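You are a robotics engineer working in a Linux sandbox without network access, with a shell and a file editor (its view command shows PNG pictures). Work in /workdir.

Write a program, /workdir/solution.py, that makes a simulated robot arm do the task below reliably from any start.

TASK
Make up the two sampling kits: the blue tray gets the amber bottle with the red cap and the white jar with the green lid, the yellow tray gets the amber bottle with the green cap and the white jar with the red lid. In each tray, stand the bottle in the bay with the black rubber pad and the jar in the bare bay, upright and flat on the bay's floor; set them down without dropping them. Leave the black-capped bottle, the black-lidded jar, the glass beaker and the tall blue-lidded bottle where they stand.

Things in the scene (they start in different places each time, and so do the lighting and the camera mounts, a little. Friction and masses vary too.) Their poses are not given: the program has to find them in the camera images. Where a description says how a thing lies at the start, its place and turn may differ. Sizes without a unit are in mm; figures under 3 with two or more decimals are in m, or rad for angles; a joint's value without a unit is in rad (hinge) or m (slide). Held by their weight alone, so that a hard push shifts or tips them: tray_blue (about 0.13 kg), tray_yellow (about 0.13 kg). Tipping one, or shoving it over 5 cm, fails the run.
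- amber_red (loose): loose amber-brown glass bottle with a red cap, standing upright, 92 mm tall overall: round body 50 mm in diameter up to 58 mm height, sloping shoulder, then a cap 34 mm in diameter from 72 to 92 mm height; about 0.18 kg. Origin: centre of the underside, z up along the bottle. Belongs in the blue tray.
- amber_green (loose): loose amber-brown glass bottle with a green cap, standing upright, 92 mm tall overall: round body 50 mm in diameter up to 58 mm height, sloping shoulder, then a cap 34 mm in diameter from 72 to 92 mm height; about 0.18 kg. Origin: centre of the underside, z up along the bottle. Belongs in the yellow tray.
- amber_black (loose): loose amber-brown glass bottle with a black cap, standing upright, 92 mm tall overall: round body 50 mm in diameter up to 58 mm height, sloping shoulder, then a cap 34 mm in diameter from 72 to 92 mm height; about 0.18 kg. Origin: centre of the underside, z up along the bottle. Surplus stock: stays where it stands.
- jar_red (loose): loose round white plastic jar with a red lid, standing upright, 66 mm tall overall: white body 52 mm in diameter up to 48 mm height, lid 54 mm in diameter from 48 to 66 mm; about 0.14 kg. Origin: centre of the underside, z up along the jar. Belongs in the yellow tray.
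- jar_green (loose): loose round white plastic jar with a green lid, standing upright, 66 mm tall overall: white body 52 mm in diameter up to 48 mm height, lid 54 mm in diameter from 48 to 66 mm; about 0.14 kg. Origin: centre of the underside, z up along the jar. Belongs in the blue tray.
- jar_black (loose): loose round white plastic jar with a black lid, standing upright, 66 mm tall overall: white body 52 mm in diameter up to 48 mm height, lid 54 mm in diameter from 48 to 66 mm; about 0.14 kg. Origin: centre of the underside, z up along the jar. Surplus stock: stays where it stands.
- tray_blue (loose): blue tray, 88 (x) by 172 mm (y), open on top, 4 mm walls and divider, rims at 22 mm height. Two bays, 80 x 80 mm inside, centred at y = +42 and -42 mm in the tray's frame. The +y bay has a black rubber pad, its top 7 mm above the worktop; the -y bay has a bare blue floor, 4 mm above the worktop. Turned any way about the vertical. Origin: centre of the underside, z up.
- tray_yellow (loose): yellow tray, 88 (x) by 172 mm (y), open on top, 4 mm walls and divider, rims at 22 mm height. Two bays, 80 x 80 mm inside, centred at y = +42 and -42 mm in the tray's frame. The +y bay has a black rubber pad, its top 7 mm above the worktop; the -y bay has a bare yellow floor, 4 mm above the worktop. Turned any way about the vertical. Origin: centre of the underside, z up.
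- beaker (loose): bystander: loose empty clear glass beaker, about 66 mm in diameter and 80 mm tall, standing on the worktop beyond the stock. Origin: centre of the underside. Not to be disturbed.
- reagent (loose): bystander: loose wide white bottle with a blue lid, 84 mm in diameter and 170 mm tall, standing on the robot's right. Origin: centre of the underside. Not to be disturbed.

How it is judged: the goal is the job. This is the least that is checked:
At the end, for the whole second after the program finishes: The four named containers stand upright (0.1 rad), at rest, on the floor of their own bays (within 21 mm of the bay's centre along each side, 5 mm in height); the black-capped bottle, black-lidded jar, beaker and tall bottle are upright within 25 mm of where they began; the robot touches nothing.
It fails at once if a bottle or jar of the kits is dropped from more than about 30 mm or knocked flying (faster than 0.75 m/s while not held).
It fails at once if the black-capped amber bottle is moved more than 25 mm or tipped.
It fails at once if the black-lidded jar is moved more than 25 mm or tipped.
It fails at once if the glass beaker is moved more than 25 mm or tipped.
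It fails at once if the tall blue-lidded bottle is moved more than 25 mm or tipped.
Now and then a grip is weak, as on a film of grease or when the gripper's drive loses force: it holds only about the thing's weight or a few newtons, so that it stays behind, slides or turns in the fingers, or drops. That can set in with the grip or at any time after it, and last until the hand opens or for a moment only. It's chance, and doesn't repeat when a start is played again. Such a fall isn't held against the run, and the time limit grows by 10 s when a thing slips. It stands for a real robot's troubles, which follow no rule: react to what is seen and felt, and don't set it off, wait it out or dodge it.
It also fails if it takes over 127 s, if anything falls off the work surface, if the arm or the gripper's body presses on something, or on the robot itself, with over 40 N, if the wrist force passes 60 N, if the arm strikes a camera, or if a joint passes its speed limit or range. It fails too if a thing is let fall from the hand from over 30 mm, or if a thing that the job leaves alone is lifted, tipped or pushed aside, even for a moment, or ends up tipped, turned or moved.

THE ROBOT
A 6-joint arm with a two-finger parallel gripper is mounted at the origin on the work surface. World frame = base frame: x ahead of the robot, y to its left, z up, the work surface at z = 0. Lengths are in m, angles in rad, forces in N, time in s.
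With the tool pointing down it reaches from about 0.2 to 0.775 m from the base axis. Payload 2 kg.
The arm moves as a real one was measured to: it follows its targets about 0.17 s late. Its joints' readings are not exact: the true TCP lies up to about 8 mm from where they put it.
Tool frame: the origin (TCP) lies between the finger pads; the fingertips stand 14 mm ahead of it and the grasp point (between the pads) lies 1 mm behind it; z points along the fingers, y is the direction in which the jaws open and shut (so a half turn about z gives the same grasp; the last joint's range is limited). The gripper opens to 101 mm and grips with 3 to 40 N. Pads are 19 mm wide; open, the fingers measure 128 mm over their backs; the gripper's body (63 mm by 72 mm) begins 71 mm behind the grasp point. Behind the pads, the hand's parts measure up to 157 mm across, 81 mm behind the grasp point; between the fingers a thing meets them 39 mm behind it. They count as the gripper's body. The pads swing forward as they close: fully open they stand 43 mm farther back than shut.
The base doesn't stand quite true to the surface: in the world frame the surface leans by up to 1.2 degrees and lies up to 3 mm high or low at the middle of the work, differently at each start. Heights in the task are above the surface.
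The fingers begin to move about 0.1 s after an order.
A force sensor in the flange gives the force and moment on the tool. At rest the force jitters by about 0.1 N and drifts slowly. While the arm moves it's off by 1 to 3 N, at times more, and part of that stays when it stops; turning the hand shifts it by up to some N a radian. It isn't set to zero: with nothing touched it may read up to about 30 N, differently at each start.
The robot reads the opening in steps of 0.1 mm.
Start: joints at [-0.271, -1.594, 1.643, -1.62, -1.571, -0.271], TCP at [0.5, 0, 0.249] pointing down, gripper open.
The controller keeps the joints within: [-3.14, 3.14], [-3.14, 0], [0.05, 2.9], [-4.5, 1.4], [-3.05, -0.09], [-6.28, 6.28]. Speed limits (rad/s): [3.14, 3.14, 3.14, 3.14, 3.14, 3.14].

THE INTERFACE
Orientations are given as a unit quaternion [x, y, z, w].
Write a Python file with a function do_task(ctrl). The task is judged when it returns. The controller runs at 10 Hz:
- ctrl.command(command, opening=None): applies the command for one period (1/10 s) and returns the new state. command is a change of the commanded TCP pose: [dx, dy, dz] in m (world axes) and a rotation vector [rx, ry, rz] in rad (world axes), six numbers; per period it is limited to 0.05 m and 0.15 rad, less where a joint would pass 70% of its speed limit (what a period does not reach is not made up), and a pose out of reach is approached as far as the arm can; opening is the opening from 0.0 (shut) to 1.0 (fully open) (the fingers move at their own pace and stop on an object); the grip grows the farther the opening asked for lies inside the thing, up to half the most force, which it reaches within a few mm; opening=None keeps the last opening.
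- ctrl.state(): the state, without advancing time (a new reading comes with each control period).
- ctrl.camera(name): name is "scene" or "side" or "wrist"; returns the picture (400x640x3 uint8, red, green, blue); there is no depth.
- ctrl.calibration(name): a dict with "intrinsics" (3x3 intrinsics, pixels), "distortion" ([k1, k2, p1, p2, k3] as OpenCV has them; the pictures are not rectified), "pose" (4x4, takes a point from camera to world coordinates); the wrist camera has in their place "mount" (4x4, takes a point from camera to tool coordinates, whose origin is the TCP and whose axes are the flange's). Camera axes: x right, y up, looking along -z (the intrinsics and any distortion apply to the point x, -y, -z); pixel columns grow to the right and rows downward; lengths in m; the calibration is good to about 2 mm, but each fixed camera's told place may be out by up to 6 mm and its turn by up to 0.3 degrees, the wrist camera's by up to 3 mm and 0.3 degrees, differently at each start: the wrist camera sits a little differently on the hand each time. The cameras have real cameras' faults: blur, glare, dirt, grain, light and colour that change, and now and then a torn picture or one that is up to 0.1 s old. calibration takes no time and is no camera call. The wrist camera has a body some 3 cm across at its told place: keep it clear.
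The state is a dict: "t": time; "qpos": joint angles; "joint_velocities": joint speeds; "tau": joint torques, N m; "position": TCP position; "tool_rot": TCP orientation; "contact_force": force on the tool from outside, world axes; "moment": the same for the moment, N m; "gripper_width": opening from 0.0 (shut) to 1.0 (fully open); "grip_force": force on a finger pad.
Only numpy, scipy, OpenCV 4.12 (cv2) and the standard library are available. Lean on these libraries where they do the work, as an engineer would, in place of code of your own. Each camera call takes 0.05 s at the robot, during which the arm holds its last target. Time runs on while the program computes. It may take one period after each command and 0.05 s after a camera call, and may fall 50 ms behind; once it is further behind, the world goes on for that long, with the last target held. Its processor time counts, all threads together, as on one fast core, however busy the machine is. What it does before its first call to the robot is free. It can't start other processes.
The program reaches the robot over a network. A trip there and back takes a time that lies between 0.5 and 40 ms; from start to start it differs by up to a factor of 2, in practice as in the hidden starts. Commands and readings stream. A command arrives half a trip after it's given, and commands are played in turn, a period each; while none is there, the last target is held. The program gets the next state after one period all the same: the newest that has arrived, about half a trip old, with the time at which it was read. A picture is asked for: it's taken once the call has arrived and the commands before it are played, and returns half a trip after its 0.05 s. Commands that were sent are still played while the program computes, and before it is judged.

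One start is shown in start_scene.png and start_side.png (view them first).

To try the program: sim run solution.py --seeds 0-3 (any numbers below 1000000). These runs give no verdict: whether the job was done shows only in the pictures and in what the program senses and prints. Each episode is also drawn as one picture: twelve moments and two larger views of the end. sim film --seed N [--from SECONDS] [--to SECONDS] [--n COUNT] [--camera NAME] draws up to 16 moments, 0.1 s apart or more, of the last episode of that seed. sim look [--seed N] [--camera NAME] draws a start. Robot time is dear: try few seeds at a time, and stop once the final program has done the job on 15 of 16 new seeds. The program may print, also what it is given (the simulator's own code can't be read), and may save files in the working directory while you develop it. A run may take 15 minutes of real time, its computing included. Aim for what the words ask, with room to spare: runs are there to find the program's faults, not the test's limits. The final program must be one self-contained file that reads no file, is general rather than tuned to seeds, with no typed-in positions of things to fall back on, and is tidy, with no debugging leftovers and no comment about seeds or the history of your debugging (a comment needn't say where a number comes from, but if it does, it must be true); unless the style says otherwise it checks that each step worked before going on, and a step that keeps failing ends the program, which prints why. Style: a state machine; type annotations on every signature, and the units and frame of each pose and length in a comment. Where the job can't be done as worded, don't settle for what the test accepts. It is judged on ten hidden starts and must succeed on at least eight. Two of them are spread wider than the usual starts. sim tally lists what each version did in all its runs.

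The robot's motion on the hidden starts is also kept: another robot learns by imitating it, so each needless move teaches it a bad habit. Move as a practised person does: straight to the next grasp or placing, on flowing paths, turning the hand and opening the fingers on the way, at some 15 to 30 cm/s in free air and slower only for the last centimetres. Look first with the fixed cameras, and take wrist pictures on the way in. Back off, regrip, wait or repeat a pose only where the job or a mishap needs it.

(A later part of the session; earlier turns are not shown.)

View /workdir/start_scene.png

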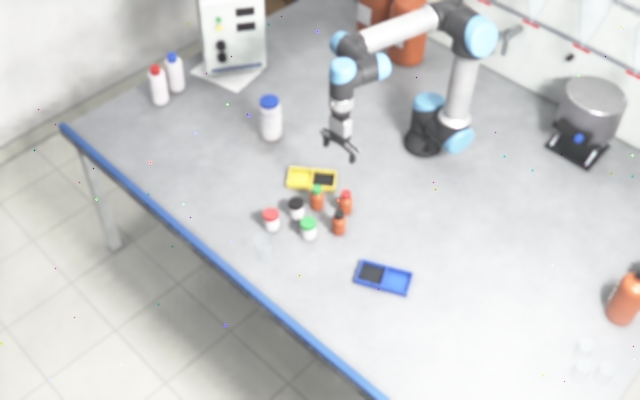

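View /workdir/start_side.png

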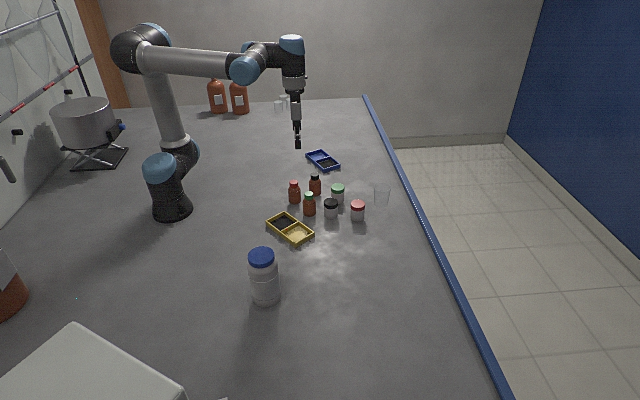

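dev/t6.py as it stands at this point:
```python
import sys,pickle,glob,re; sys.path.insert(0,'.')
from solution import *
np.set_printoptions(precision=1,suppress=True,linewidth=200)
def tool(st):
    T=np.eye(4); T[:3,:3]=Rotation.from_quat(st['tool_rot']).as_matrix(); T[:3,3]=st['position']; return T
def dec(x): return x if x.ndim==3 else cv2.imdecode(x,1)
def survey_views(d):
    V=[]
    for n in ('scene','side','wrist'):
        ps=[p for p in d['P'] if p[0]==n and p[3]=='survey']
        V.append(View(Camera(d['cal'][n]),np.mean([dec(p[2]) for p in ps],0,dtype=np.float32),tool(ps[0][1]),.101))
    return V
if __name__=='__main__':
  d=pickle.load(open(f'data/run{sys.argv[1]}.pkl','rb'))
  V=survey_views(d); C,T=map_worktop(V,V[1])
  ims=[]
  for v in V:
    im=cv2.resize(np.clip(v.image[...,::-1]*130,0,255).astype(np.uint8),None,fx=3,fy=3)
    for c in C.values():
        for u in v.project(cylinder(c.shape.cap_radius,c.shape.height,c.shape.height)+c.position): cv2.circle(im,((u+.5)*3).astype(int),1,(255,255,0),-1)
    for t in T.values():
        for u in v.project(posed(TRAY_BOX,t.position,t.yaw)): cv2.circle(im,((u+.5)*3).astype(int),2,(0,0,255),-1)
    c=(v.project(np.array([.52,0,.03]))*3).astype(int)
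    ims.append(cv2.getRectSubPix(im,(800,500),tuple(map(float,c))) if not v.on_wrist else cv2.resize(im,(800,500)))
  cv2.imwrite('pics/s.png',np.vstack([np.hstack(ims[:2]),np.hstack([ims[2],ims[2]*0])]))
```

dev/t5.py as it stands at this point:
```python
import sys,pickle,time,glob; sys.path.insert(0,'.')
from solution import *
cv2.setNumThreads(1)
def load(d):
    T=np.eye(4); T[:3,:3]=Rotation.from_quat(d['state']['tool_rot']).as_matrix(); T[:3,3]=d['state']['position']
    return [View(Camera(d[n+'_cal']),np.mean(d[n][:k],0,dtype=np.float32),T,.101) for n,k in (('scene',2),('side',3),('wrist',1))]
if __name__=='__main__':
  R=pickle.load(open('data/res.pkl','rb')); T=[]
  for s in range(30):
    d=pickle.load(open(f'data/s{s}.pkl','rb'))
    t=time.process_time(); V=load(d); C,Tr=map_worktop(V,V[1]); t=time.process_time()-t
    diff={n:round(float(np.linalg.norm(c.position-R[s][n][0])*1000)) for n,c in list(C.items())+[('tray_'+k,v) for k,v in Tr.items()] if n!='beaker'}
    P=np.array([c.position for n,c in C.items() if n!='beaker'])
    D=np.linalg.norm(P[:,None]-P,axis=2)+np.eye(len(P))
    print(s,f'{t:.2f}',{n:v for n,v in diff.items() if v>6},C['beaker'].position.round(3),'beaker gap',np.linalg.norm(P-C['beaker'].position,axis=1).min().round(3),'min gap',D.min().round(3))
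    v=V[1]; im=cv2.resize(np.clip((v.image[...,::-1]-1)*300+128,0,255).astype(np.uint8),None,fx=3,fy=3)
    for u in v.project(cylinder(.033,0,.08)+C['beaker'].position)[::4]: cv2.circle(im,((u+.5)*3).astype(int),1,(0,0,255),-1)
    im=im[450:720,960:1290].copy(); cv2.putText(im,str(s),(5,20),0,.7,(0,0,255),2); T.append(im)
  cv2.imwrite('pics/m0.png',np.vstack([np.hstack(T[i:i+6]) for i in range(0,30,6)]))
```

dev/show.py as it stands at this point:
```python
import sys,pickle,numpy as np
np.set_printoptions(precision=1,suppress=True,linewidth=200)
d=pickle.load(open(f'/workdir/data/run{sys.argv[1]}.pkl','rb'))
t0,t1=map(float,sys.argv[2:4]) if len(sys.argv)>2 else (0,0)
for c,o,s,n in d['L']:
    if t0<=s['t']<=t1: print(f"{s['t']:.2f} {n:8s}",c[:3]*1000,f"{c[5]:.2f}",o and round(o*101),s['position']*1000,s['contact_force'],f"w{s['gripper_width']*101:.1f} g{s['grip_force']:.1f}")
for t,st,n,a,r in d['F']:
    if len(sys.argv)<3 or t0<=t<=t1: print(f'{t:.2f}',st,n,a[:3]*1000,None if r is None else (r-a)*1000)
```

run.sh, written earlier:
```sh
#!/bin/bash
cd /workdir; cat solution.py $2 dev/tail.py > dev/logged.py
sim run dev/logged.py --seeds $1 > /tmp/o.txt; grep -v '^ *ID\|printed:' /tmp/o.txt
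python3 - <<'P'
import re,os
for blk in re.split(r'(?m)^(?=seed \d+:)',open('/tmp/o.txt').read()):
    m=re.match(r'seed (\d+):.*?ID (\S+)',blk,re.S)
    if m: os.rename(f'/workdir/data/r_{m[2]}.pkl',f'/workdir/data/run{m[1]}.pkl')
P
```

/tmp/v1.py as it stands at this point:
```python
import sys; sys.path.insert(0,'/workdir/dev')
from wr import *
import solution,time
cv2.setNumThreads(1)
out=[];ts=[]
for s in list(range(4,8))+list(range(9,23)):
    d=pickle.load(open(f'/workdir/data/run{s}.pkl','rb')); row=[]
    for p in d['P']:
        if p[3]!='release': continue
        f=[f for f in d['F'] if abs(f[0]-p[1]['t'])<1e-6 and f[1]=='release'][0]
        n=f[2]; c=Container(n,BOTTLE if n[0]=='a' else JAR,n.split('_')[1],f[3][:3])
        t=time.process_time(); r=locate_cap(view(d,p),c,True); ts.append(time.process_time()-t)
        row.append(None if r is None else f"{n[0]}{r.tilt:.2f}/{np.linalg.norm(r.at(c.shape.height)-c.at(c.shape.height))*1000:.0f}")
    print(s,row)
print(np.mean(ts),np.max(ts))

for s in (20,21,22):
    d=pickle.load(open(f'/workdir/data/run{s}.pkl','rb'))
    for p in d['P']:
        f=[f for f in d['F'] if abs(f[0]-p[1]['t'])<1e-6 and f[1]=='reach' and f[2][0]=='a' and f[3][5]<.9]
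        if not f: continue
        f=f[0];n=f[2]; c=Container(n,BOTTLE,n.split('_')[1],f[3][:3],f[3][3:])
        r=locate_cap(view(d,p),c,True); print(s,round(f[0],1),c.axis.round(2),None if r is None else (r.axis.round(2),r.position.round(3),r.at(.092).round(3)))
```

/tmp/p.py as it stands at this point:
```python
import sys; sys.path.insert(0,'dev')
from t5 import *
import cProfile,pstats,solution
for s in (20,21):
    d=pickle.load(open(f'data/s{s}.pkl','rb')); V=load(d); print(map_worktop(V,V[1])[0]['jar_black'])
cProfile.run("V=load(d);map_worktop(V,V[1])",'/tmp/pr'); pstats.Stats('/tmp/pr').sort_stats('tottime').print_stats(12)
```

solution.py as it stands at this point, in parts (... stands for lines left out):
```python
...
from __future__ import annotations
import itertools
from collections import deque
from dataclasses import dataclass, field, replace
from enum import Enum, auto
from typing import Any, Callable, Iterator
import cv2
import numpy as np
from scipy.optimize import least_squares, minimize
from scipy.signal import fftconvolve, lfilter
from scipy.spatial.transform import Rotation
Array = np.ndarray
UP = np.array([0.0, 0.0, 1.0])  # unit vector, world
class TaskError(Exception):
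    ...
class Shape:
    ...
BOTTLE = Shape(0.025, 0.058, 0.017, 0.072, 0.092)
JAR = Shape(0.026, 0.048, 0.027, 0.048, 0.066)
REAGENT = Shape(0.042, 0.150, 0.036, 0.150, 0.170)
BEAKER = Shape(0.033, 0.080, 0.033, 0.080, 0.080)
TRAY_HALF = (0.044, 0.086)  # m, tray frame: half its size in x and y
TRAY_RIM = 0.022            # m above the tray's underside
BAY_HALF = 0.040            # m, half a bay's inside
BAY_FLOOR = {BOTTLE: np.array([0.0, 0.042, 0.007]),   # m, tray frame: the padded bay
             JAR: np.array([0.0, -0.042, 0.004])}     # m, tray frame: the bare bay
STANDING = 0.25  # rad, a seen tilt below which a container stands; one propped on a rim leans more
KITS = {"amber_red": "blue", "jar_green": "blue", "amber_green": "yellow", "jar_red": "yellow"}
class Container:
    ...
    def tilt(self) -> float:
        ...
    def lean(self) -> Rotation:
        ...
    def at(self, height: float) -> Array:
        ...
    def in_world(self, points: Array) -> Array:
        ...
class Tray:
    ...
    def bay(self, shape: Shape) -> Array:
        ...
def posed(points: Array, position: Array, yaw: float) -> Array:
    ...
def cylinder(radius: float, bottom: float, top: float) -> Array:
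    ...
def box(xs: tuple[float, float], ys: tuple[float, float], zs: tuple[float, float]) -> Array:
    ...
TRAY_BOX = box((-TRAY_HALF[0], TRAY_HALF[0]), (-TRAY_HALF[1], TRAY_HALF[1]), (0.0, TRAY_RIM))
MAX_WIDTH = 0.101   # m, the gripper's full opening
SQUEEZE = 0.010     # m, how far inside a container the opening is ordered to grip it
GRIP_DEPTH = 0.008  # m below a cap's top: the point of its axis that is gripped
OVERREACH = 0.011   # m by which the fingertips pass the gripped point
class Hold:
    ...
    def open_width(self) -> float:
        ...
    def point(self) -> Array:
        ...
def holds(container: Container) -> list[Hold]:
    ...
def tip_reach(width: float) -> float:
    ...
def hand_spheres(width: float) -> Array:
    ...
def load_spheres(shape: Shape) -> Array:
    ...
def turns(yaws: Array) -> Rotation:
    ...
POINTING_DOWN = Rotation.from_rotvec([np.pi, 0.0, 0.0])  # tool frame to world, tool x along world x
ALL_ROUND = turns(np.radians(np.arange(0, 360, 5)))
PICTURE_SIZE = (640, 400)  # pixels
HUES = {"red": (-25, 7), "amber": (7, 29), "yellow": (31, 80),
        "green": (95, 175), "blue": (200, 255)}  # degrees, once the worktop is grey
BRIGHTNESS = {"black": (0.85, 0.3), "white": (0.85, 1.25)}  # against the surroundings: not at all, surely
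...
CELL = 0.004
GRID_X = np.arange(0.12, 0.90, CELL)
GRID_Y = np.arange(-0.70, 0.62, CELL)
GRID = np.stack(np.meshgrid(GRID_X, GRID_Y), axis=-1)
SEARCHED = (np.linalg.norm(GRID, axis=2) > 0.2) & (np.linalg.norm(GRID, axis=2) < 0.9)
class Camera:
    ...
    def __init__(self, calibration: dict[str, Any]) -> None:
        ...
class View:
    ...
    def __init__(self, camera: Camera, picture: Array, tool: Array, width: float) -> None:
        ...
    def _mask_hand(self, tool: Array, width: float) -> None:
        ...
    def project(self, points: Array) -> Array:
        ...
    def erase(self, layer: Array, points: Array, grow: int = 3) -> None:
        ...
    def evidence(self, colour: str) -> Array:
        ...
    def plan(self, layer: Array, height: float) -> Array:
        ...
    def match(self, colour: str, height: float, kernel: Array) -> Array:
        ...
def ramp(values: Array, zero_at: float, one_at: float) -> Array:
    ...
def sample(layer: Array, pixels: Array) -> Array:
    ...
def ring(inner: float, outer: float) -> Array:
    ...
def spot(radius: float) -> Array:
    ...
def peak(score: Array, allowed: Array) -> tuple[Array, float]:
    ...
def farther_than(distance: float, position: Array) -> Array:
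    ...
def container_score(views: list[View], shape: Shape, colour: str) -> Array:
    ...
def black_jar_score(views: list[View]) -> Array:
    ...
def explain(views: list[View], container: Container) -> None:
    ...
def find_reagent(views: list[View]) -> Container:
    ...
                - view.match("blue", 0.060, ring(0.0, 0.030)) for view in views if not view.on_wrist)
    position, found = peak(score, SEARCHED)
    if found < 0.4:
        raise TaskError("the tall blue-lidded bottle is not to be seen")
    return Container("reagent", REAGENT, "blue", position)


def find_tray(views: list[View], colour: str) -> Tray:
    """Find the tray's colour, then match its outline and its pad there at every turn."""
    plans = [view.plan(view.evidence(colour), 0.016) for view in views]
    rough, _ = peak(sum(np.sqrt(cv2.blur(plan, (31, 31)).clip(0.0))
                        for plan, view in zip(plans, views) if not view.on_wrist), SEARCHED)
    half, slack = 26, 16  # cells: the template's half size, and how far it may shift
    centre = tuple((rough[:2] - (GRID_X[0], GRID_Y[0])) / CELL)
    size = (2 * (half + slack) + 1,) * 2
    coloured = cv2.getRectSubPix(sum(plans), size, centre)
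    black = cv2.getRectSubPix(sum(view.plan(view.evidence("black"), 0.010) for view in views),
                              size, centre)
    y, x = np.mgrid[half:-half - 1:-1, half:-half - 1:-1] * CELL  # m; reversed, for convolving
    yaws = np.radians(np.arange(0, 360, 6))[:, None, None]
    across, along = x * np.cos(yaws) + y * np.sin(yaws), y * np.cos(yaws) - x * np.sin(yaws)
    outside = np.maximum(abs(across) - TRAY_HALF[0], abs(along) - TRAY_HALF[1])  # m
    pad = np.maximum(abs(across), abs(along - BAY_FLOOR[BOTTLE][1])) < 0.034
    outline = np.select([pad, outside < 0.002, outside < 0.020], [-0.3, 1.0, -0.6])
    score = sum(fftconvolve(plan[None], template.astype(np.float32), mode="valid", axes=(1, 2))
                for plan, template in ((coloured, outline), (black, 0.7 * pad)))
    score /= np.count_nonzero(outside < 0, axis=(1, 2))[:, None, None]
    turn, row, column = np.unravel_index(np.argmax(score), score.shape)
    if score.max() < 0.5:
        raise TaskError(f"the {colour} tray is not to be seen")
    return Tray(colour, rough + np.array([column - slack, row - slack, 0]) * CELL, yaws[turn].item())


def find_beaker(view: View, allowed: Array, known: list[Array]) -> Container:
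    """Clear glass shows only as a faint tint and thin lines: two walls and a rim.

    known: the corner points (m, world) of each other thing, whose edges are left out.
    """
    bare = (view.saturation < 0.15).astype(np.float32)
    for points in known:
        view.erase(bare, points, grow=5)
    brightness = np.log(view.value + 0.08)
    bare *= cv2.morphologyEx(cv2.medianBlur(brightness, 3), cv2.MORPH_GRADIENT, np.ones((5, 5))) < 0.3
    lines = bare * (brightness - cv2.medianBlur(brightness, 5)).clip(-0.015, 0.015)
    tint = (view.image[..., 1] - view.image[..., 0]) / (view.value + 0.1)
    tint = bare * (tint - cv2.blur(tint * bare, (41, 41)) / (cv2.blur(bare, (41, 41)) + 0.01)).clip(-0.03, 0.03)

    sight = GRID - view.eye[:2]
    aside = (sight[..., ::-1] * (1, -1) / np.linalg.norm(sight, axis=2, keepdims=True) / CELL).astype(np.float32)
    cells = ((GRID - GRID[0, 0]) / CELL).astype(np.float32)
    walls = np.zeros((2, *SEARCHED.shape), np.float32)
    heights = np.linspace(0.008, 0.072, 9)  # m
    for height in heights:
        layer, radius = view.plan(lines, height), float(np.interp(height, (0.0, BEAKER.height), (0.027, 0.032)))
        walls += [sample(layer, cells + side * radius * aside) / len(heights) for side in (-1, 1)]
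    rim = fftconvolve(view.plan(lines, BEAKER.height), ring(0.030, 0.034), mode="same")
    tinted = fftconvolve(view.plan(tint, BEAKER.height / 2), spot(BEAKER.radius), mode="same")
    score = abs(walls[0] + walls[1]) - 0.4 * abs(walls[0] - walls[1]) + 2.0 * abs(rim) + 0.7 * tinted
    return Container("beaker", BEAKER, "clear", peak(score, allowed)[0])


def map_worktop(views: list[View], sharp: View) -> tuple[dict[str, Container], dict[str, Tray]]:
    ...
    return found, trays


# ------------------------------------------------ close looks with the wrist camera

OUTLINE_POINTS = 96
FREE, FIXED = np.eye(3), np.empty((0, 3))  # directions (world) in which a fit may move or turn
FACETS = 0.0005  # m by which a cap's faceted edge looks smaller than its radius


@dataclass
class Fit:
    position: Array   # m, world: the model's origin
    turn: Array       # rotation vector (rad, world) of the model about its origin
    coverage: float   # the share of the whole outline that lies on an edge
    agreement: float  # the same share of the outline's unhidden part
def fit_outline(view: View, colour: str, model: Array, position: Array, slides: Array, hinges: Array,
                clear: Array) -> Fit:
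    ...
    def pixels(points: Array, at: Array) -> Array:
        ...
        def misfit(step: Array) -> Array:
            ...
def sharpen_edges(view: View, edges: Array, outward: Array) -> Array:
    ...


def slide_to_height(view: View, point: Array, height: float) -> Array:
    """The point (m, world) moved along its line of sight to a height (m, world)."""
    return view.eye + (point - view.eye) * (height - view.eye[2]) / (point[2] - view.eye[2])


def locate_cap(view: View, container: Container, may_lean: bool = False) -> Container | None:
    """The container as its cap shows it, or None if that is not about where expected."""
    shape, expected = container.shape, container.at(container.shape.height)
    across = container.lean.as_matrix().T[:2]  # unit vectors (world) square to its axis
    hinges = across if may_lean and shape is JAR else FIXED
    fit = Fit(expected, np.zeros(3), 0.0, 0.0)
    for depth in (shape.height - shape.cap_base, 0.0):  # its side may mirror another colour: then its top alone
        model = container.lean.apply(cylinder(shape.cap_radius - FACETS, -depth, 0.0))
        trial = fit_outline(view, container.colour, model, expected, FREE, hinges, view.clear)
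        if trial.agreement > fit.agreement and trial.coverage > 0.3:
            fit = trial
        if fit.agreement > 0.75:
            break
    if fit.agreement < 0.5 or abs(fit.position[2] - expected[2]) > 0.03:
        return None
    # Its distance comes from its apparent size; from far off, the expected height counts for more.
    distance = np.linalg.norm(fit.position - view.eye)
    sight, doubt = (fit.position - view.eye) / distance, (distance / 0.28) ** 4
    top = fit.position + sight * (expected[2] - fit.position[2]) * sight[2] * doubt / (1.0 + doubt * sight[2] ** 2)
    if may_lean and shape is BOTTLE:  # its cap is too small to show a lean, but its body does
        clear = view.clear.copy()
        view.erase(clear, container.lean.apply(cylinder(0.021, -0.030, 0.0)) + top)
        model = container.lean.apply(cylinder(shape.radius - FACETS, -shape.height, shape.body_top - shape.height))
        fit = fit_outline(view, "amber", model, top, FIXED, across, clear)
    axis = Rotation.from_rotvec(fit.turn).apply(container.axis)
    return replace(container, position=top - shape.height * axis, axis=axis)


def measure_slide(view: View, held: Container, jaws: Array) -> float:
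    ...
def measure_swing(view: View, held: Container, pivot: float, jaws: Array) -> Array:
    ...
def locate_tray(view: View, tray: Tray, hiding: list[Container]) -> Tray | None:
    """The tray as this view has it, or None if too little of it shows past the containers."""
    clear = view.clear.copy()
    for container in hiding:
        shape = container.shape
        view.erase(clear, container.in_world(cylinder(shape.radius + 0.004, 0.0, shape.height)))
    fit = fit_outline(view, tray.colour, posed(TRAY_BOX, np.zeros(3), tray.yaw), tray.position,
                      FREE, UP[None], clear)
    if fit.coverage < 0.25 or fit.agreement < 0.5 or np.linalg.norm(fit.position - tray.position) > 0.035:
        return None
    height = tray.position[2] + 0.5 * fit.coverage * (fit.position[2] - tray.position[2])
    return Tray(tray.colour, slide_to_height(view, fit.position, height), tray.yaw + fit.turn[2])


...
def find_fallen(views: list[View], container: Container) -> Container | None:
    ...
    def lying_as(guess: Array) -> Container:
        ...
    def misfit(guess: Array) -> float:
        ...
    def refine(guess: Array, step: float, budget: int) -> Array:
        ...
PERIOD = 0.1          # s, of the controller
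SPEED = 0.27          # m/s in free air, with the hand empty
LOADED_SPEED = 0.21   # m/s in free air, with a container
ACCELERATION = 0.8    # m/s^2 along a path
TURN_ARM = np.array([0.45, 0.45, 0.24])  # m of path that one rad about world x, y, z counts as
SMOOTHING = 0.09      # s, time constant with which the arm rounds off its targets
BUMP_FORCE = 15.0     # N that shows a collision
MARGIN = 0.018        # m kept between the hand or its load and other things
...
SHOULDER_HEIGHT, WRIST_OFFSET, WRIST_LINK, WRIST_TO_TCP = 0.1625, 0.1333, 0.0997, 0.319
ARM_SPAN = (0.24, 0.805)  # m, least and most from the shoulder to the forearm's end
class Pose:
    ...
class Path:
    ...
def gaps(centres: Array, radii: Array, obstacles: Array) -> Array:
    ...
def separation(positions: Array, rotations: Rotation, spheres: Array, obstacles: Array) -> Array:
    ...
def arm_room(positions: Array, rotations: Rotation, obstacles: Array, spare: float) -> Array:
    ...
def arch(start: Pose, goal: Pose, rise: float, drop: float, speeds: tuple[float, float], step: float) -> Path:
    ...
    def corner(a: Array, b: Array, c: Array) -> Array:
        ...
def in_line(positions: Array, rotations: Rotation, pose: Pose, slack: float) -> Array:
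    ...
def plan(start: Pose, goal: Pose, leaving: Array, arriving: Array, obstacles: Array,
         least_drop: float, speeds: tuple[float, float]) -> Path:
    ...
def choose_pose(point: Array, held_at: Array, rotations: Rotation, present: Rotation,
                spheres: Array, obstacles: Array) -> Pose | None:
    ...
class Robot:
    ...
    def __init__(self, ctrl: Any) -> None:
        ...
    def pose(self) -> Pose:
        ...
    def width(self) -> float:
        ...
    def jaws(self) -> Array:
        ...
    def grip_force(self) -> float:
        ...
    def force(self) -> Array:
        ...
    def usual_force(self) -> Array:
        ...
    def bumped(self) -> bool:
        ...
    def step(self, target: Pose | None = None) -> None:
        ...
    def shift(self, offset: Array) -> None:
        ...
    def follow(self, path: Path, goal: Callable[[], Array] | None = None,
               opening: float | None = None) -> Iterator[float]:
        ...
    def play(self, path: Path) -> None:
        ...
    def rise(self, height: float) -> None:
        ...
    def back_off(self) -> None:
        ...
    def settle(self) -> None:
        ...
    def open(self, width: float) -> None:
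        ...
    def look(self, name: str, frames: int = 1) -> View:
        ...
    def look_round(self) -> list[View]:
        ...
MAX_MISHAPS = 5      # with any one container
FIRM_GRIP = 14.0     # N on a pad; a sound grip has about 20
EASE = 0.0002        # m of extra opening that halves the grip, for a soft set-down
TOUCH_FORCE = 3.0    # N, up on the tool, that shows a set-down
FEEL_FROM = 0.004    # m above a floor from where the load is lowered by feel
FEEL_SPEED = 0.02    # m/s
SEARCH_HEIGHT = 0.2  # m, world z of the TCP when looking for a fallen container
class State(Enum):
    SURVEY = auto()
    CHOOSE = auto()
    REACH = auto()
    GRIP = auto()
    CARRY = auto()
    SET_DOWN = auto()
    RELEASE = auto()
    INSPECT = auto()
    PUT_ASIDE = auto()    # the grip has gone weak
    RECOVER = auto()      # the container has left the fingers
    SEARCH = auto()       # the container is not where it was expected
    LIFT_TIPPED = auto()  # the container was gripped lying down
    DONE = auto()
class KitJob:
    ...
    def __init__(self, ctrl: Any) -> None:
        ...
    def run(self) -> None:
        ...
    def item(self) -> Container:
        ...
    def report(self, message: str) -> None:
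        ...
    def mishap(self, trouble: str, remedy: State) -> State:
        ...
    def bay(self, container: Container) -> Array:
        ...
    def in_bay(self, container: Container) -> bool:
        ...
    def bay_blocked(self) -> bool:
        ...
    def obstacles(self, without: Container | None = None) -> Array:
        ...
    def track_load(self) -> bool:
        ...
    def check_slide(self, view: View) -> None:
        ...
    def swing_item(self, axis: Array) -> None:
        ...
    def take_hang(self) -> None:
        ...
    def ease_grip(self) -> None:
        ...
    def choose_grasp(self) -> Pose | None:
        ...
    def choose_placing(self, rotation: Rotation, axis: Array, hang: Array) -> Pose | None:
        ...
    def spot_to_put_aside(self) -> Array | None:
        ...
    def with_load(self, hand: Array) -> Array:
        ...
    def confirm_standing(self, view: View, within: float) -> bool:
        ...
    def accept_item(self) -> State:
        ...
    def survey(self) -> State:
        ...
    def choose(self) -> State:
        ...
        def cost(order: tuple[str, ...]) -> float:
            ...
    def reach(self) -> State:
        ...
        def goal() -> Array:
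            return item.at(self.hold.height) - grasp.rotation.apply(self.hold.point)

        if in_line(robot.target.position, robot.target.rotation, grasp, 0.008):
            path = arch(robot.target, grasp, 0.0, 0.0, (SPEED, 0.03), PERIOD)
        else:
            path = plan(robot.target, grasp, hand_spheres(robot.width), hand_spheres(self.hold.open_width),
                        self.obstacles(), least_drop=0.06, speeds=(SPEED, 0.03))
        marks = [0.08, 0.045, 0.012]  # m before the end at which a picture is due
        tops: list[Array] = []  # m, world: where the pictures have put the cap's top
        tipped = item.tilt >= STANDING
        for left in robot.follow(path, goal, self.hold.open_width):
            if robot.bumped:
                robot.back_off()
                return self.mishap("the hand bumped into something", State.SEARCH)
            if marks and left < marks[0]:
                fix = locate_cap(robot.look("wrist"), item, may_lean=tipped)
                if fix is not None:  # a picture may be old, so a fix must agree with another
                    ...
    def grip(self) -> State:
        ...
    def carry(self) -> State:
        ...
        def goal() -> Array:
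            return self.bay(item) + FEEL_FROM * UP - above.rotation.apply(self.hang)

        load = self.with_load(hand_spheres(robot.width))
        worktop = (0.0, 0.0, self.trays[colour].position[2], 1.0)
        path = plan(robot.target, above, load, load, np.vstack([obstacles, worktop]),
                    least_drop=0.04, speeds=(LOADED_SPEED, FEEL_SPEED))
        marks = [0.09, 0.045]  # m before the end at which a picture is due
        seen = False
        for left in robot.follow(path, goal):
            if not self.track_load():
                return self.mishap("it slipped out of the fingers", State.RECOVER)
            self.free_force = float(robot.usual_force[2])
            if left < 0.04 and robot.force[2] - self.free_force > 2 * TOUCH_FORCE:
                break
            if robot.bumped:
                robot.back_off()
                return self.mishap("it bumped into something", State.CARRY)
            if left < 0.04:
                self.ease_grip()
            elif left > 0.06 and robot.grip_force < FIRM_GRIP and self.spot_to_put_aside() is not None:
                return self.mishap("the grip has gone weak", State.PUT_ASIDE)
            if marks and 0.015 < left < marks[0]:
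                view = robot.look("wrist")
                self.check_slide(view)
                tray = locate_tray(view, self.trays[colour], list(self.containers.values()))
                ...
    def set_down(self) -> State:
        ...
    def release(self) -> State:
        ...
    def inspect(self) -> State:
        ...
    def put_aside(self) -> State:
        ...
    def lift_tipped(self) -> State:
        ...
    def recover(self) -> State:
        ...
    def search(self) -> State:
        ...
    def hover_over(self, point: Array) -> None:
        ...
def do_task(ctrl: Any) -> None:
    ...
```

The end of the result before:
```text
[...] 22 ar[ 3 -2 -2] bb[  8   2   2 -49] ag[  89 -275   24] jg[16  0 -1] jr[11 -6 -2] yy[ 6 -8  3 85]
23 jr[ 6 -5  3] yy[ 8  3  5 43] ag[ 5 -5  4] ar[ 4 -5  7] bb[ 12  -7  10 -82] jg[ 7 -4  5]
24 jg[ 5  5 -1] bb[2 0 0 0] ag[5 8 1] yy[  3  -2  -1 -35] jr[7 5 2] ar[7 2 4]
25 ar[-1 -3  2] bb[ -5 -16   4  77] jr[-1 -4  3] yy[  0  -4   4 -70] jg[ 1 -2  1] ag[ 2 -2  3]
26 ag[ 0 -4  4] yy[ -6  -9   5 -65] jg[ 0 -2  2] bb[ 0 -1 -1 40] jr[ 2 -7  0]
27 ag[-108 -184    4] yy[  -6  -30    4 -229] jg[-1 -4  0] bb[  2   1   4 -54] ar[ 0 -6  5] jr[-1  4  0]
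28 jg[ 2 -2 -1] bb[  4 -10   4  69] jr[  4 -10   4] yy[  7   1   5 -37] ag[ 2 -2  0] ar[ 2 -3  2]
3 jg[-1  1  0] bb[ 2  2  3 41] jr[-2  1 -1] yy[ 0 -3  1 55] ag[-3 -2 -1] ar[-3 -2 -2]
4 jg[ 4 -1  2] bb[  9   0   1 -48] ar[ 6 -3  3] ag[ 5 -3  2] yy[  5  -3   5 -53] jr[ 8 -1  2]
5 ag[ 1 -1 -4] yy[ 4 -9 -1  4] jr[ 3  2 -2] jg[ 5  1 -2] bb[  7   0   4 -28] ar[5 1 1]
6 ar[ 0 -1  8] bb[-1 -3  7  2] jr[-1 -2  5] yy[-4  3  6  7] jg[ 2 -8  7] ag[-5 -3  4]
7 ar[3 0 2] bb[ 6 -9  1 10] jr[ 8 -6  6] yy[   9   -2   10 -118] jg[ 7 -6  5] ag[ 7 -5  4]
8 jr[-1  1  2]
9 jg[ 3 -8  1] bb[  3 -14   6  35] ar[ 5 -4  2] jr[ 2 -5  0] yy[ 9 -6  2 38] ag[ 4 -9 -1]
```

```bash
cd /workdir && cp solution.py dev/v3.py && python3 - <<'E'
s=open('solution.py').read()
def rep(a,b):
    global s
    assert s.count(a)==1,a
    s=s.replace(a,b)
a=s.index('def find_tray('); b=s.index('def find_beaker(')
s=s[:a]+'''def match_tray(views: list[View], rough: Tray, slack: float, swings: Array) -> tuple[Tray, float]:
    """The best match of a tray's outline and pad, within a slack (m) of its rough place and turned
    from there by one of the swings (rad); and its score, up to about 1 for each view."""
    half, shift = 26, round(slack / CELL)  # cells: the template's half size, and how far it may shift
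    centre = tuple((rough.position[:2] - GRID[0, 0]) / CELL)
    size = (2 * (half + shift) + 1,) * 2
    coloured, black = (
        cv2.getRectSubPix(sum(view.plan(view.evidence(colour), rough.position[2] + height) for view in views),
                          size, centre) for colour, height in ((rough.colour, 0.016), ("black", 0.010)))
    y, x = np.mgrid[half:-half - 1:-1, half:-half - 1:-1] * CELL  # m; reversed, for convolving
    yaws = (rough.yaw + swings)[:, None, None]
    across, along = x * np.cos(yaws) + y * np.sin(yaws), y * np.cos(yaws) - x * np.sin(yaws)
    outside = np.maximum(abs(across) - TRAY_HALF[0], abs(along) - TRAY_HALF[1])  # m
    pad = np.maximum(abs(across), abs(along - BAY_FLOOR[BOTTLE][1])) < 0.034
    outline = np.select([pad, outside < 0.002, outside < 0.020], [-0.3, 1.0, -0.6])
    score = sum(fftconvolve(plan[None], template.astype(np.float32), mode="valid", axes=(1, 2))
                for plan, template in ((coloured, outline), (black, 0.7 * pad)))
    score /= np.count_nonzero(outside < 0, axis=(1, 2))[:, None, None]
    turn, row, column = np.unravel_index(np.argmax(score), score.shape)
    position = rough.position + np.array([column - shift, row - shift, 0]) * CELL
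    return Tray(rough.colour, position, yaws[turn].item()), float(score.max())


def find_tray(views: list[View], colour: str) -> Tray:
    """Find the tray's colour, then match the tray there at every turn."""
    rough, _ = peak(sum(np.sqrt(cv2.blur(view.plan(view.evidence(colour), 0.016), (31, 31)).clip(0.0))
                        for view in views if not view.on_wrist), SEARCHED)
    tray, found = match_tray(views, Tray(colour, rough, 0.0), 0.064, np.radians(np.arange(0, 360, 6)))
    if found < 0.5:
        raise TaskError(f"the {colour} tray is not to be seen")
    return tray


'''+s[b:]
rep('''    fit = fit_outline(view, tray.colour, posed(TRAY_BOX, np.zeros(3), tray.yaw), tray.position,
                      FREE, UP[None], clear)
    if fit.coverage < 0.25 or fit.agreement < 0.5 or np.linalg.norm(fit.position - tray.position) > 0.035:
        return None
    height = tray.position[2] + 0.5 * fit.coverage * (fit.position[2] - tray.position[2])
    return Tray(tray.colour, slide_to_height(view, fit.position, height), tray.yaw + fit.turn[2])
''','''    start, _ = match_tray([view], tray, CLOSE_SLACK, np.radians(np.arange(-20, 21, 5)))
    if max(np.linalg.norm(start.bay(shape) - tray.bay(shape)) for shape in BAY_FLOOR) < 0.008:
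        start = tray  # the match is too coarse to better that
    fit = fit_outline(view, tray.colour, posed(TRAY_BOX, np.zeros(3), start.yaw), start.position,
                      FREE, UP[None], clear)
    if fit.coverage < 0.25 or fit.agreement < 0.5 or np.linalg.norm(fit.position - start.position) > 0.025:
        return None
    height = tray.position[2] + 0.5 * fit.coverage * (fit.position[2] - tray.position[2])
    return Tray(tray.colour, slide_to_height(view, fit.position, height), start.yaw + fit.turn[2])
''')
rep('''FACETS = 0.0005  # m by which a cap's faceted edge looks smaller than its radius
''','''FACETS = 0.0005      # m by which a cap's faceted edge looks smaller than its radius
CLOSE_SLACK = 0.032  # m by which a thing may stand off its place on the map
''')
rep('''def locate_cap(view''','''def match_cap(view: View, container: Container) -> Container:
    """A standing container moved to where its cap best matches, near its place on the map."""
    shape = container.shape
    score = view.match(container.colour, container.position[2] + shape.height - 0.008, spot(shape.cap_radius))
    cell, found = peak(score, ~farther_than(CLOSE_SLACK, container.position))
    return replace(container, position=cell + container.position[2] * UP) if found > 0.4 else container


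def locate_cap(view''')
rep('''                fix = locate_cap(robot.look("wrist"), item, may_lean=tipped)
''','''                view = robot.look("wrist")
                fix = locate_cap(view, item if tops or tipped else match_cap(view, item), may_lean=tipped)
''')
open('solution.py','w').write(s)
E
cat > dev/t8.py <<'E'
import sys,pickle,glob,time; sys.path.insert(0,'.'); sys.path.insert(0,'dev')
from t6 import *
import solution as N, v3 as O
cv2.setNumThreads(1)
rng=np.random.default_rng(0)
R={k:[] for k in ('capO','capN','trayO','trayN')}; TT=[]; bad=[]
for s in [3,4,5,6,7,9,10,11,12,13,14,15,16,17,18,23,24,109]:
    d=pickle.load(open(f'data/run{s}.pkl','rb')); cam=Camera(d['cal']['wrist'])
    W=[p for p in d['P'] if p[0]=='wrist']; F=d['F']; item=None
    for i,(t,st,n,a,r) in enumerate(F):
        if st=='reach': item=n
        first= i==0 or F[i-1][1]!=st
        if st not in('reach','carry') or (st=='carry' and n not in('blue','yellow')): continue
        if st=='reach' and not first: continue
        j=i; truth=None
        while j<len(F) and F[j][1]==st:
            if F[j][2]==n and F[j][4] is not None: truth=F[j][4]
            j+=1
        if truth is None: continue
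        p=min(W,key=lambda p:abs(p[1]['t']-t))
        v=View(cam,dec(p[2]),tool(p[1]),p[1]['gripper_width']*.101)
        for e in (0,.010,.018,.026):
            an=rng.uniform(0,6.3); off=e*np.array([np.cos(an),np.sin(an),0])+[0,0,rng.uniform(-.007,.003)*(e>0)]; dy=rng.uniform(-1,1)*e*8
            for tag,M in (('O',O),('N',N)):
                sh=M.BOTTLE if 'amber' in item else M.JAR
                t0=time.process_time()
                if st=='reach':
                    c=M.Container(n,sh,n.split('_')[1],truth[:3]+off)
                    f=M.locate_cap(v,M.match_cap(v,c) if tag=='N' else c)
                    err=np.nan if f is None else np.linalg.norm((f.position-truth[:3])[:2])
                    R['cap'+tag].append((e,err))
                else:
                    held=M.Container(item,sh,'x',np.array(p[1]['position'])-[0,0,sh.height-.008+M.Hold(0,2*sh.cap_radius,0).point[2]])
                    f=M.locate_tray(v,M.Tray(n,truth[:3]+off,truth[3]+dy),[held])
                    err=np.nan if f is None else np.linalg.norm((f.bay(sh)-M.Tray(n,truth[:3],truth[3]).bay(sh))[:2])
                    R['tray'+tag].append((e,err))
                if tag=='N':
                    TT.append(time.process_time()-t0)
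                    if err>.009: bad.append((s,round(t,1),n,e,round(err*1000)))
for k,v in R.items():
    v=np.array(v)
    for e in np.unique(v[:,0]):
        x=v[v[:,0]==e,1]*1000; print(k,e,len(x),'none',np.isnan(x).sum(),'>6:',(x>6).sum(),'>10:',(x>10).sum(),'med',np.nanmedian(x).round(1),'max',np.nanmax(x).round(1))
print(np.mean(TT),np.max(TT),bad)
E
python3 dev/t8.py; python3 dev/t5.py | cut -c1-110
```

```text
capO 0.0 82 none 2 >6: 0 >10: 0 med 0.8 max 3.2
capO 0.01 82 none 2 >6: 0 >10: 0 med 1.0 max 4.1
capO 0.018 82 none 10 >6: 2 >10: 0 med 1.3 max 9.3
capO 0.026 82 none 62 >6: 1 >10: 0 med 2.4 max 6.5
capN 0.0 82 none 2 >6: 0 >10: 0 med 0.8 max 3.2
capN 0.01 82 none 2 >6: 0 >10: 0 med 1.0 max 3.7
capN 0.018 82 none 3 >6: 0 >10: 0 med 1.0 max 4.4
capN 0.026 82 none 5 >6: 0 >10: 0 med 0.9 max 5.1
trayO 0.0 168 none 10 >6: 2 >10: 0 med 1.0 max 6.8
trayO 0.01 168 none 11 >6: 7 >10: 4 med 1.3 max 11.5
trayO 0.018 168 none 11 >6: 12 >10: 7 med 1.3 max 28.5
trayO 0.026 168 none 30 >6: 28 >10: 23 med 1.5 max 37.2
trayN 0.0 168 none 15 >6: 3 >10: 0 med 0.9 max 8.6
trayN 0.01 168 none 13 >6: 3 >10: 0 med 1.2 max 7.7
trayN 0.018 168 none 15 >6: 3 >10: 0 med 1.2 max 9.0
trayN 0.026 168 none 12 >6: 3 >10: 0 med 1.2 max 8.5
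0.014780476554000003 0.03646932000000014 [(23, 28.0, 'blue', 0.018, 9)]
0 0.35 {'jar_black': 9} [0.784 0.172 0.   ] beaker gap 0.131 min gap 0.088
1 0.29 {'jar_black': 9} [0.744 0.008 0.   ] beaker gap 0.089 min gap 0.066
2 0.29 {} [0.776 0.    0.   ] beaker gap 0.173 min gap 0.094
3 0.28 {} [0.796 0.08  0.   ] beaker gap 0.116 min gap 0.086
4 0.30 {'jar_black': 8} [0.804 0.04  0.   ] beaker gap 0.146 min gap 0.087
5 0.27 {} [0.768 0.14  0.   ] beaker gap 0.24 min gap 0.082
6 0.30 {} [ 0.816 -0.104  0.   ] beaker gap 0.187 min gap 0.088
7 0.27 {} [0.784 0.008 0.   ] beaker gap 0.1 min gap 0.089
8 0.28 {} [0.744 0.04  0.   ] beaker gap 0.102 min gap 0.093
9 0.31 {} [0.78  0.116 0.   ] beaker gap 0.168 min gap 0.088
10 0.28 {} [ 0.748 -0.08   0.   ] beaker gap 0.125 min gap 0.084
11 0.29 {} [0.764 0.02  0.   ] beaker gap 0.12 min gap 0.088
12 0.28 {} [0.748 0.12  0.   ] beaker gap 0.128 min gap 0.08
13 0.33 {} [ 0.784 -0.048  0.   ] beaker gap 0.136 min gap 0.104
14 0.30 {} [0.76  0.092 0.   ] beaker gap 0.141 min gap 0.084
15 0.31 {} [ 0.756 -0.068  0.   ] beaker gap 0.081 min gap 0.111
16 0.35 {} [0.808 0.12  0.   ] beaker gap 0.122 min gap 0.089
17 0.32 {} [0.768 0.008 0.   ] beaker gap 0.121 min gap 0.082
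18 0.28 {'amber_black': 13} [0.752 0.144 0.   ] beaker gap 0.113 min gap 0.085
19 0.28 {} [0.812 0.    0.   ] beaker gap 0.119 min gap 0.08
20 0.31 {'jar_black': 188} [ 0.8   -0.092  0.   ] beaker gap 0.147 min gap 0.087
21 0.28 {} [ 0.78  -0.064  0.   ] beaker gap 0.111 min gap 0.091
22 0.27 {'amber_black': 9} [ 0.776 -0.088  0.   ] beaker gap 0.159 min gap 0.095
23 0.28 {} [ 0.808 -0.028  0.   ] beaker gap 0.2 min gap 0.1
24 0.28 {} [ 0.732 -0.1    0.   ] beaker gap 0.096 min gap 0.086
25 0.33 {} [0.808 0.048 0.   ] beaker gap 0.12 min gap 0.091
26 0.33 {} [ 0.804 -0.104  0.   ] beaker gap 0.178 min gap 0.093
27 0.30 {} [ 0.736 -0.112  0.   ] beaker gap 0.129 min gap 0.088
28 0.29 {} [ 0.772 -0.008  0.   ] beaker gap 0.102 min gap 0.089
29 0.29 {} [ 0.78  -0.144  0.   ] beaker gap 0.127 min gap 0.098
```

```bash
cd /workdir && sed -i "s/if err>.009: bad/if not err<.009 and e==0.01: bad/; s/e,round(err\*1000))/e,np.round(err*1000))/" dev/t8.py && python3 dev/t8.py | tail -1; python3 - <<'E'
import sys,pickle; sys.path[:0]=['.','dev']
import numpy as np, solution as N, v3 as O
from scipy.spatial.transform import Rotation
m=0
for s in range(30):
    d=pickle.load(open(f'data/s{s}.pkl','rb')); r=[]
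    T=np.eye(4); T[:3,:3]=Rotation.from_quat(d['state']['tool_rot']).as_matrix(); T[:3,3]=d['state']['position']
    for M in (O,N):
        V=[M.View(M.Camera(d[n+'_cal']),np.mean(d[n][:k],0,dtype=np.float32),T,.101) for n,k in (('scene',2),('side',3),('wrist',1))]
        C,Tr=M.map_worktop(V,V[1]); r.append(np.array([x.position for k,x in sorted({**C,**Tr}.items())]))
    m=max(m,abs(r[0]-r[1]).max())
print('max change in survey',m)
E
```

```text
0.016833324754999955 0.045664664000000244 [(3, 15.8, 'yellow', 0.01, np.float64(nan)), (3, 15.9, 'yellow', 0.01, np.float64(nan)), (4, 19.5, 'yellow', 0.01, np.float64(nan)), (4, 19.6, 'yellow', 0.01, np.float64(nan)), (10, 20.3, 'blue', 0.01, np.float64(nan)), (10, 20.4, 'blue', 0.01, np.float64(nan)), (10, 20.7, 'blue', 0.01, np.float64(nan)), (12, 25.6, 'blue', 0.01, np.float64(nan)), (12, 25.8, 'blue', 0.01, np.float64(nan)), (15, 20.2, 'amber_red', 0.01, np.float64(nan)), (16, 10.8, 'yellow', 0.01, np.float64(nan)), (17, 7.0, 'amber_green', 0.01, np.float64(nan)), (17, 15.9, 'yellow', 0.01, np.float64(nan)), (17, 16.1, 'yellow', 0.01, np.float64(nan)), (17, 16.2, 'yellow', 0.01, np.float64(nan))]
max change in survey 0
```

```bash
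cd /workdir && python3 - <<'E'
import pickle,itertools
for s in [3,4,5,6,7,9,10,11,12,13,14,15,16,17,18,23,24,109]:
    F=pickle.load(open(f'data/run{s}.pkl','rb'))['F']
    print(s,[''.join('-' if x[4] is None else '+' for x in g if x[2] in('blue','yellow')) for k,g in itertools.groupby(F,key=lambda x:x[1]) if k=='carry'])
E
awk 'length>120{print FNR}' solution.py; dev/run.sh 109; python3 dev/show.py 109
```

```text
3 ['+-+', '++', '---++', '+--+']
4 ['+++', '++', '++', '--++']
5 ['++', '++', '++', '++']
6 ['++', '++', '++', '+++']
7 ['++', '++', '++', '++']
9 ['++', '++', '++', '++']
10 ['++', '++', '++', '-++']
11 ['++', '++', '++', '++']
12 ['++', '++', '++', '--++']
13 ['++', '++', '++', '++']
14 ['++', '++', '++', '++']
15 ['++', '++', '++', '++']
16 ['+++', '-++', '++', '++']
17 ['++', '++', '----++', '++']
18 ['++', '++', '++', '++']
23 ['++', '++', '++', '++']
24 ['++', '++', '++', '++', '-++', '++']
109 ['++', '++', '++', '++']
seed 109: ran (30.93 s, 0.37 s of it while the program computed)
  peaks (forces smoothed over 0.04 s; joint_speed as a share of its limit): {'wrist_N': 19.42, 'joint_speed': 0.23}
      6.7 s  jar_red stands in the yellow tray
     13.2 s  jar_green stands in the blue tray
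     15.9 s  amber_red: the grip has gone weak
     21.3 s  amber_red stands in the blue tray
     28.1 s  amber_green stands in the yellow tray
     29.5 s  both kits are made up
seed 109 drawn, picture: /workdir/pics/film_85_109.png
1 run
1.37 reach jar_red [572. -24.   0.] [ 0.3 -2.2  0.4  0.   0.   0. ]
1.62 reach jar_red [572.3 -26.2   0.4] [-0.4  0.3  2.2  0.   0.   0. ]
2.08 reach jar_red [571.9 -25.9   2.6] [ 0.2 -0.  -0.2  0.   0.   0. ]
4.72 carry yellow [508. 308.   0.] [   7.     6.3    1.2 -172.2]
4.97 carry yellow [515.  314.3   1.2] [-0.2  1.1  0.2 -2.3]
6.72 release jar_red [476.  331.1   1.4] [ 0.7 -4.2 -0.3  0.   0.   0. ]
6.72 release jar_red [476.8 326.9   1.1] [ 0.1  0.2  0.  -1.4 -3.2 -0. ]
7.97 reach jar_green [540.  68.   0.] [ 2.1 -0.7  2.   0.   0.   0. ]
8.23 reach jar_green [542.1  67.3   2. ] [-1.  -2.  -1.8  0.   0.   0. ]
8.68 reach jar_green [541.1  65.3   0.2] [-0.4  0.4 -0.1  0.   0.   0. ]
11.63 carry blue [ 448. -324.    0.] [ -2.5 -20.1   3.3  -9.1]
11.88 carry blue [ 445.5 -344.1    3.3] [ -2.5   3.    1.7 -62.5]
13.24 release jar_green [ 470.2 -308.9   10.4] [ 1.5 -4.7  3.3  0.   0.   0. ]
13.24 release jar_green [ 471.6 -313.6   13.7] [-0.7 -0.3  0.1 12.9  4.2 -0.1]
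14.39 reach amber_red [ 640. -148.    0.] [ 1.8 -3.9  5.1  0.   0.   0. ]
14.64 reach amber_red [ 641.8 -151.9    5.1] [ 0.3 -0.9  2.   0.   0.   0. ]
15.09 reach amber_red [ 642.1 -152.7    7.1] [-0.4  0.1 -0.   0.   0.   0. ]
16.74 release amber_red [ 642.5 -152.9   13.8] [-1. -4. -6.  0.  0.  0.]
16.74 release amber_red [ 641.5 -156.9    7.7] [  0.5  -2.   -0.7 -10.1  22.9  -0.3]
16.90 reach amber_red [ 640.  -156.     7.7] [ 1.2 -0.8 -0.8  0.   0.   0. ]
17.05 reach amber_red [ 641.2 -156.8    7. ] [-0.1  0.  -0.   0.   0.   0. ]
17.20 reach amber_red [ 641.1 -156.7    6.9] [-0.1 -0.  -0.   0.   0.   0. ]
19.65 carry blue [ 443. -341.    5.] [ 7.7 -1.5  0.3 57.8]
20.00 carry blue [ 450.7 -342.5    5.3] [ 0.1  0.7  0.6 -2. ]
21.26 release amber_red [ 425.4 -375.3   16.2] [ 3.6 -1.2  1.1  0.   0.   0. ]
21.26 release amber_red [ 429.1 -376.5   17.3] [ 0.4 -2.   0.1 -3.7 21.6 -0.2]
22.41 reach amber_green [ 516. -148.    0.] [ 1.5 -1.1 -2.4  0.   0.   0. ]
22.66 reach amber_green [ 517.5 -149.1   -2.4] [ 0.7 -1.5  3.5  0.   0.   0. ]
23.11 reach amber_green [ 518.3 -150.6    1.1] [ 1.  -0.1  3.2  0.   0.   0. ]
25.96 carry yellow [514.8 315.4   1.4] [ 4.5 -2.  -0.3 -7.5]
26.32 carry yellow [519.3 313.4   1.1] [ 0.7  2.6 -0.8 -3.2]
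28.07 release amber_green [558.7 299.8   3.3] [ 2.  -3.8  0.4  0.   0.   0. ]
28.07 release amber_green [560.8 296.    3.8] [  2.4  -1.1   0.1 -26.1  12.   -0.4]
```

```bash
cd /workdir && python3 dev/show.py 109 15.1 17.9 | head -32; sim run solution.py --seeds 200-203
```

```text
15.24 reach    [-0.3  0.1 -4.6] 0.00 58 [ 641.9 -152.6  100.7] [ -8.    4.6 -14.4] w58.0 g0.0
15.34 reach    [ 0.   0.  -3.3] 0.00 58 [ 641.9 -152.6   96.6] [ -7.2   5.1 -15. ] w58.0 g0.0
15.44 grip     [0. 0. 0.] 0.00 24 [ 641.8 -152.6   93. ] [ -7.4   5.9 -14.8] w58.0 g0.0
15.54 grip     [0. 0. 0.] 0.00 24 [ 641.7 -152.6   91.2] [ -7.7   4.9 -14.6] w46.6 g0.0
15.64 grip     [0. 0. 0.] 0.00 24 [ 641.8 -152.5   90.7] [ -8.6   4.4 -11.5] w34.0 g2.9
15.74 grip     [0. 0. 0.] 0.00 24 [ 641.9 -152.7   90.9] [-8.3  5.3 -9.5] w33.3 g18.6
15.84 carry    [0.  0.  9.2] 0.00 24 [ 641.8 -152.6   91.2] [ -7.3   5.  -15.3] w33.1 g18.2
15.94 carry    [ 0.   0.  16.8] 0.00 24 [ 641.5 -152.5   95.8] [ -7.7   4.8 -18.1] w33.3 g13.2
16.04 put_aside [  0.2  -0.1 -12.9] 0.00 24 [ 642.  -152.6  105.7] [ -8.6   4.7 -13.7] w33.0 g11.8
16.14 put_aside [ 0.   0.  -5.2] 0.00 24 [ 642.3 -152.7  106.3] [ -7.9   4.6 -13.2] w32.8 g12.8
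16.24 put_aside [ 0.   0.  -2.1] 0.00 24 [ 642.2 -152.7  102. ] [ -7.9   5.4 -13.9] w33.0 g14.1
16.34 set_down [ 0.  0. -2.] 0.00 33 [ 642.1 -152.7   98.5] [ -7.3   5.6 -14.1] w33.3 g12.9
16.44 set_down [ 0.  0. -2.] 0.00 33 [ 642.7 -153.    97.5] [-11.3   6.7   2.1] w33.6 g8.9
16.54 release  [0.  0.  6.3] 0.00 58 [ 642.9 -153.    96. ] [-8.1  5.9  2.3] w33.6 g9.2
16.64 release  [0. 0. 0.] 0.00 58 [ 642.  -152.7   96.1] [ -7.5   4.8 -15. ] w45.0 g0.0
16.74 release  [0. 0. 0.] 0.00 58 [ 642.  -152.8   97.7] [ -7.4   5.3 -14.4] w57.2 g0.0
16.90 reach    [-0.2 -1.6 -2.9] 0.00 58 [ 642.1 -152.9   98.2] [ -7.3   5.2 -14.7] w58.0 g0.0
17.05 reach    [-0.5 -1.3 -3.4] -0.00 58 [ 641.9 -153.9   96.3] [ -7.7   5.1 -14.3] w58.0 g0.0
17.20 reach    [-0.2 -1.1 -2.1] 0.00 58 [ 641.4 -155.2   93.3] [ -7.3   4.5 -15.2] w58.0 g0.0
17.35 grip     [0. 0. 0.] 0.00 24 [ 641.2 -156.3   91. ] [ -8.4   5.  -14.5] w58.0 g0.0
17.45 grip     [0. 0. 0.] 0.00 24 [ 641.1 -156.6   90.4] [ -7.8   5.1 -14.7] w46.6 g0.0
17.55 grip     [0. 0. 0.] 0.00 24 [ 641.2 -156.6   90.3] [ -9.2   3.3 -11.2] w34.0 g3.0
17.65 grip     [0. 0. 0.] 0.00 24 [ 641.2 -156.8   90.5] [ -8.5   5.5 -11.1] w33.3 g18.7
17.75 carry    [0.  0.  9.1] 0.00 24 [ 641.  -156.7   90.8] [ -7.6   5.6 -17.2] w33.1 g18.6
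17.85 carry    [ 0.   0.  16.6] 0.00 24 [ 640.8 -156.6   95.6] [ -7.9   5.  -18.4] w33.1 g18.6
16.74 release amber_red [ 642.5 -152.9   13.8] [-1. -4. -6.  0.  0.  0.]
16.74 release amber_red [ 641.5 -156.9    7.7] [  0.5  -2.   -0.7 -10.1  22.9  -0.3]
16.90 reach amber_red [ 640.  -156.     7.7] [ 1.2 -0.8 -0.8  0.   0.   0. ]
17.05 reach amber_red [ 641.2 -156.8    7. ] [-0.1  0.  -0.   0.   0.   0. ]
17.20 reach amber_red [ 641.1 -156.7    6.9] [-0.1 -0.  -0.   0.   0.   0. ]
seed 200: ran (27.18 s, 0.29 s of it while the program computed)
  peaks (forces smoothed over 0.04 s; joint_speed as a share of its limit): {'wrist_N': 17.66, 'joint_speed': 0.17}
  printed:
      6.5 s  amber_green stands in the yellow tray
     12.6 s  jar_green stands in the blue tray
     17.8 s  amber_red stands in the blue tray
     24.4 s  jar_red stands in the yellow tray
     25.8 s  both kits are made up
seed 201: ran (27.79 s, 0.62 s of it while the program computed)
  peaks (forces smoothed over 0.04 s; joint_speed as a share of its limit): {'wrist_N': 16.04, 'joint_speed': 0.2}
  printed:
      6.1 s  jar_red stands in the yellow tray
     13.1 s  amber_red stands in the blue tray
     18.7 s  jar_green stands in the blue tray
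     25.0 s  amber_green stands in the yellow tray
     26.4 s  both kits are made up
seed 202: ran (29.18 s, 0.46 s of it while the program computed)
  peaks (forces smoothed over 0.04 s; joint_speed as a share of its limit): {'wrist_N': 13.57, 'joint_speed': 0.24}
  printed:
      6.7 s  amber_red stands in the blue tray
     13.0 s  amber_green stands in the yellow tray
     19.7 s  jar_green stands in the blue tray
     26.4 s  jar_red stands in the yellow tray
     27.8 s  both kits are made up
seed 203: ran (32.12 s, 0.57 s of it while the program computed)
  peaks (forces smoothed over 0.04 s; joint_speed as a share of its limit): {'wrist_N': 14.87, 'joint_speed': 0.22}
  printed:
      6.2 s  jar_red stands in the yellow tray
     13.7 s  jar_green stands in the blue tray
     21.8 s  amber_green stands in the yellow tray
     29.4 s  amber_red stands in the blue tray
     30.8 s  both kits are made up
seed 200 drawn, picture: /workdir/pics/film_89_200.png
seed 201 drawn, picture: /workdir/pics/film_89_201.png
seed 202 drawn, picture: /workdir/pics/film_89_202.png
seed 203 drawn, picture: /workdir/pics/film_89_203.png
4 run
```

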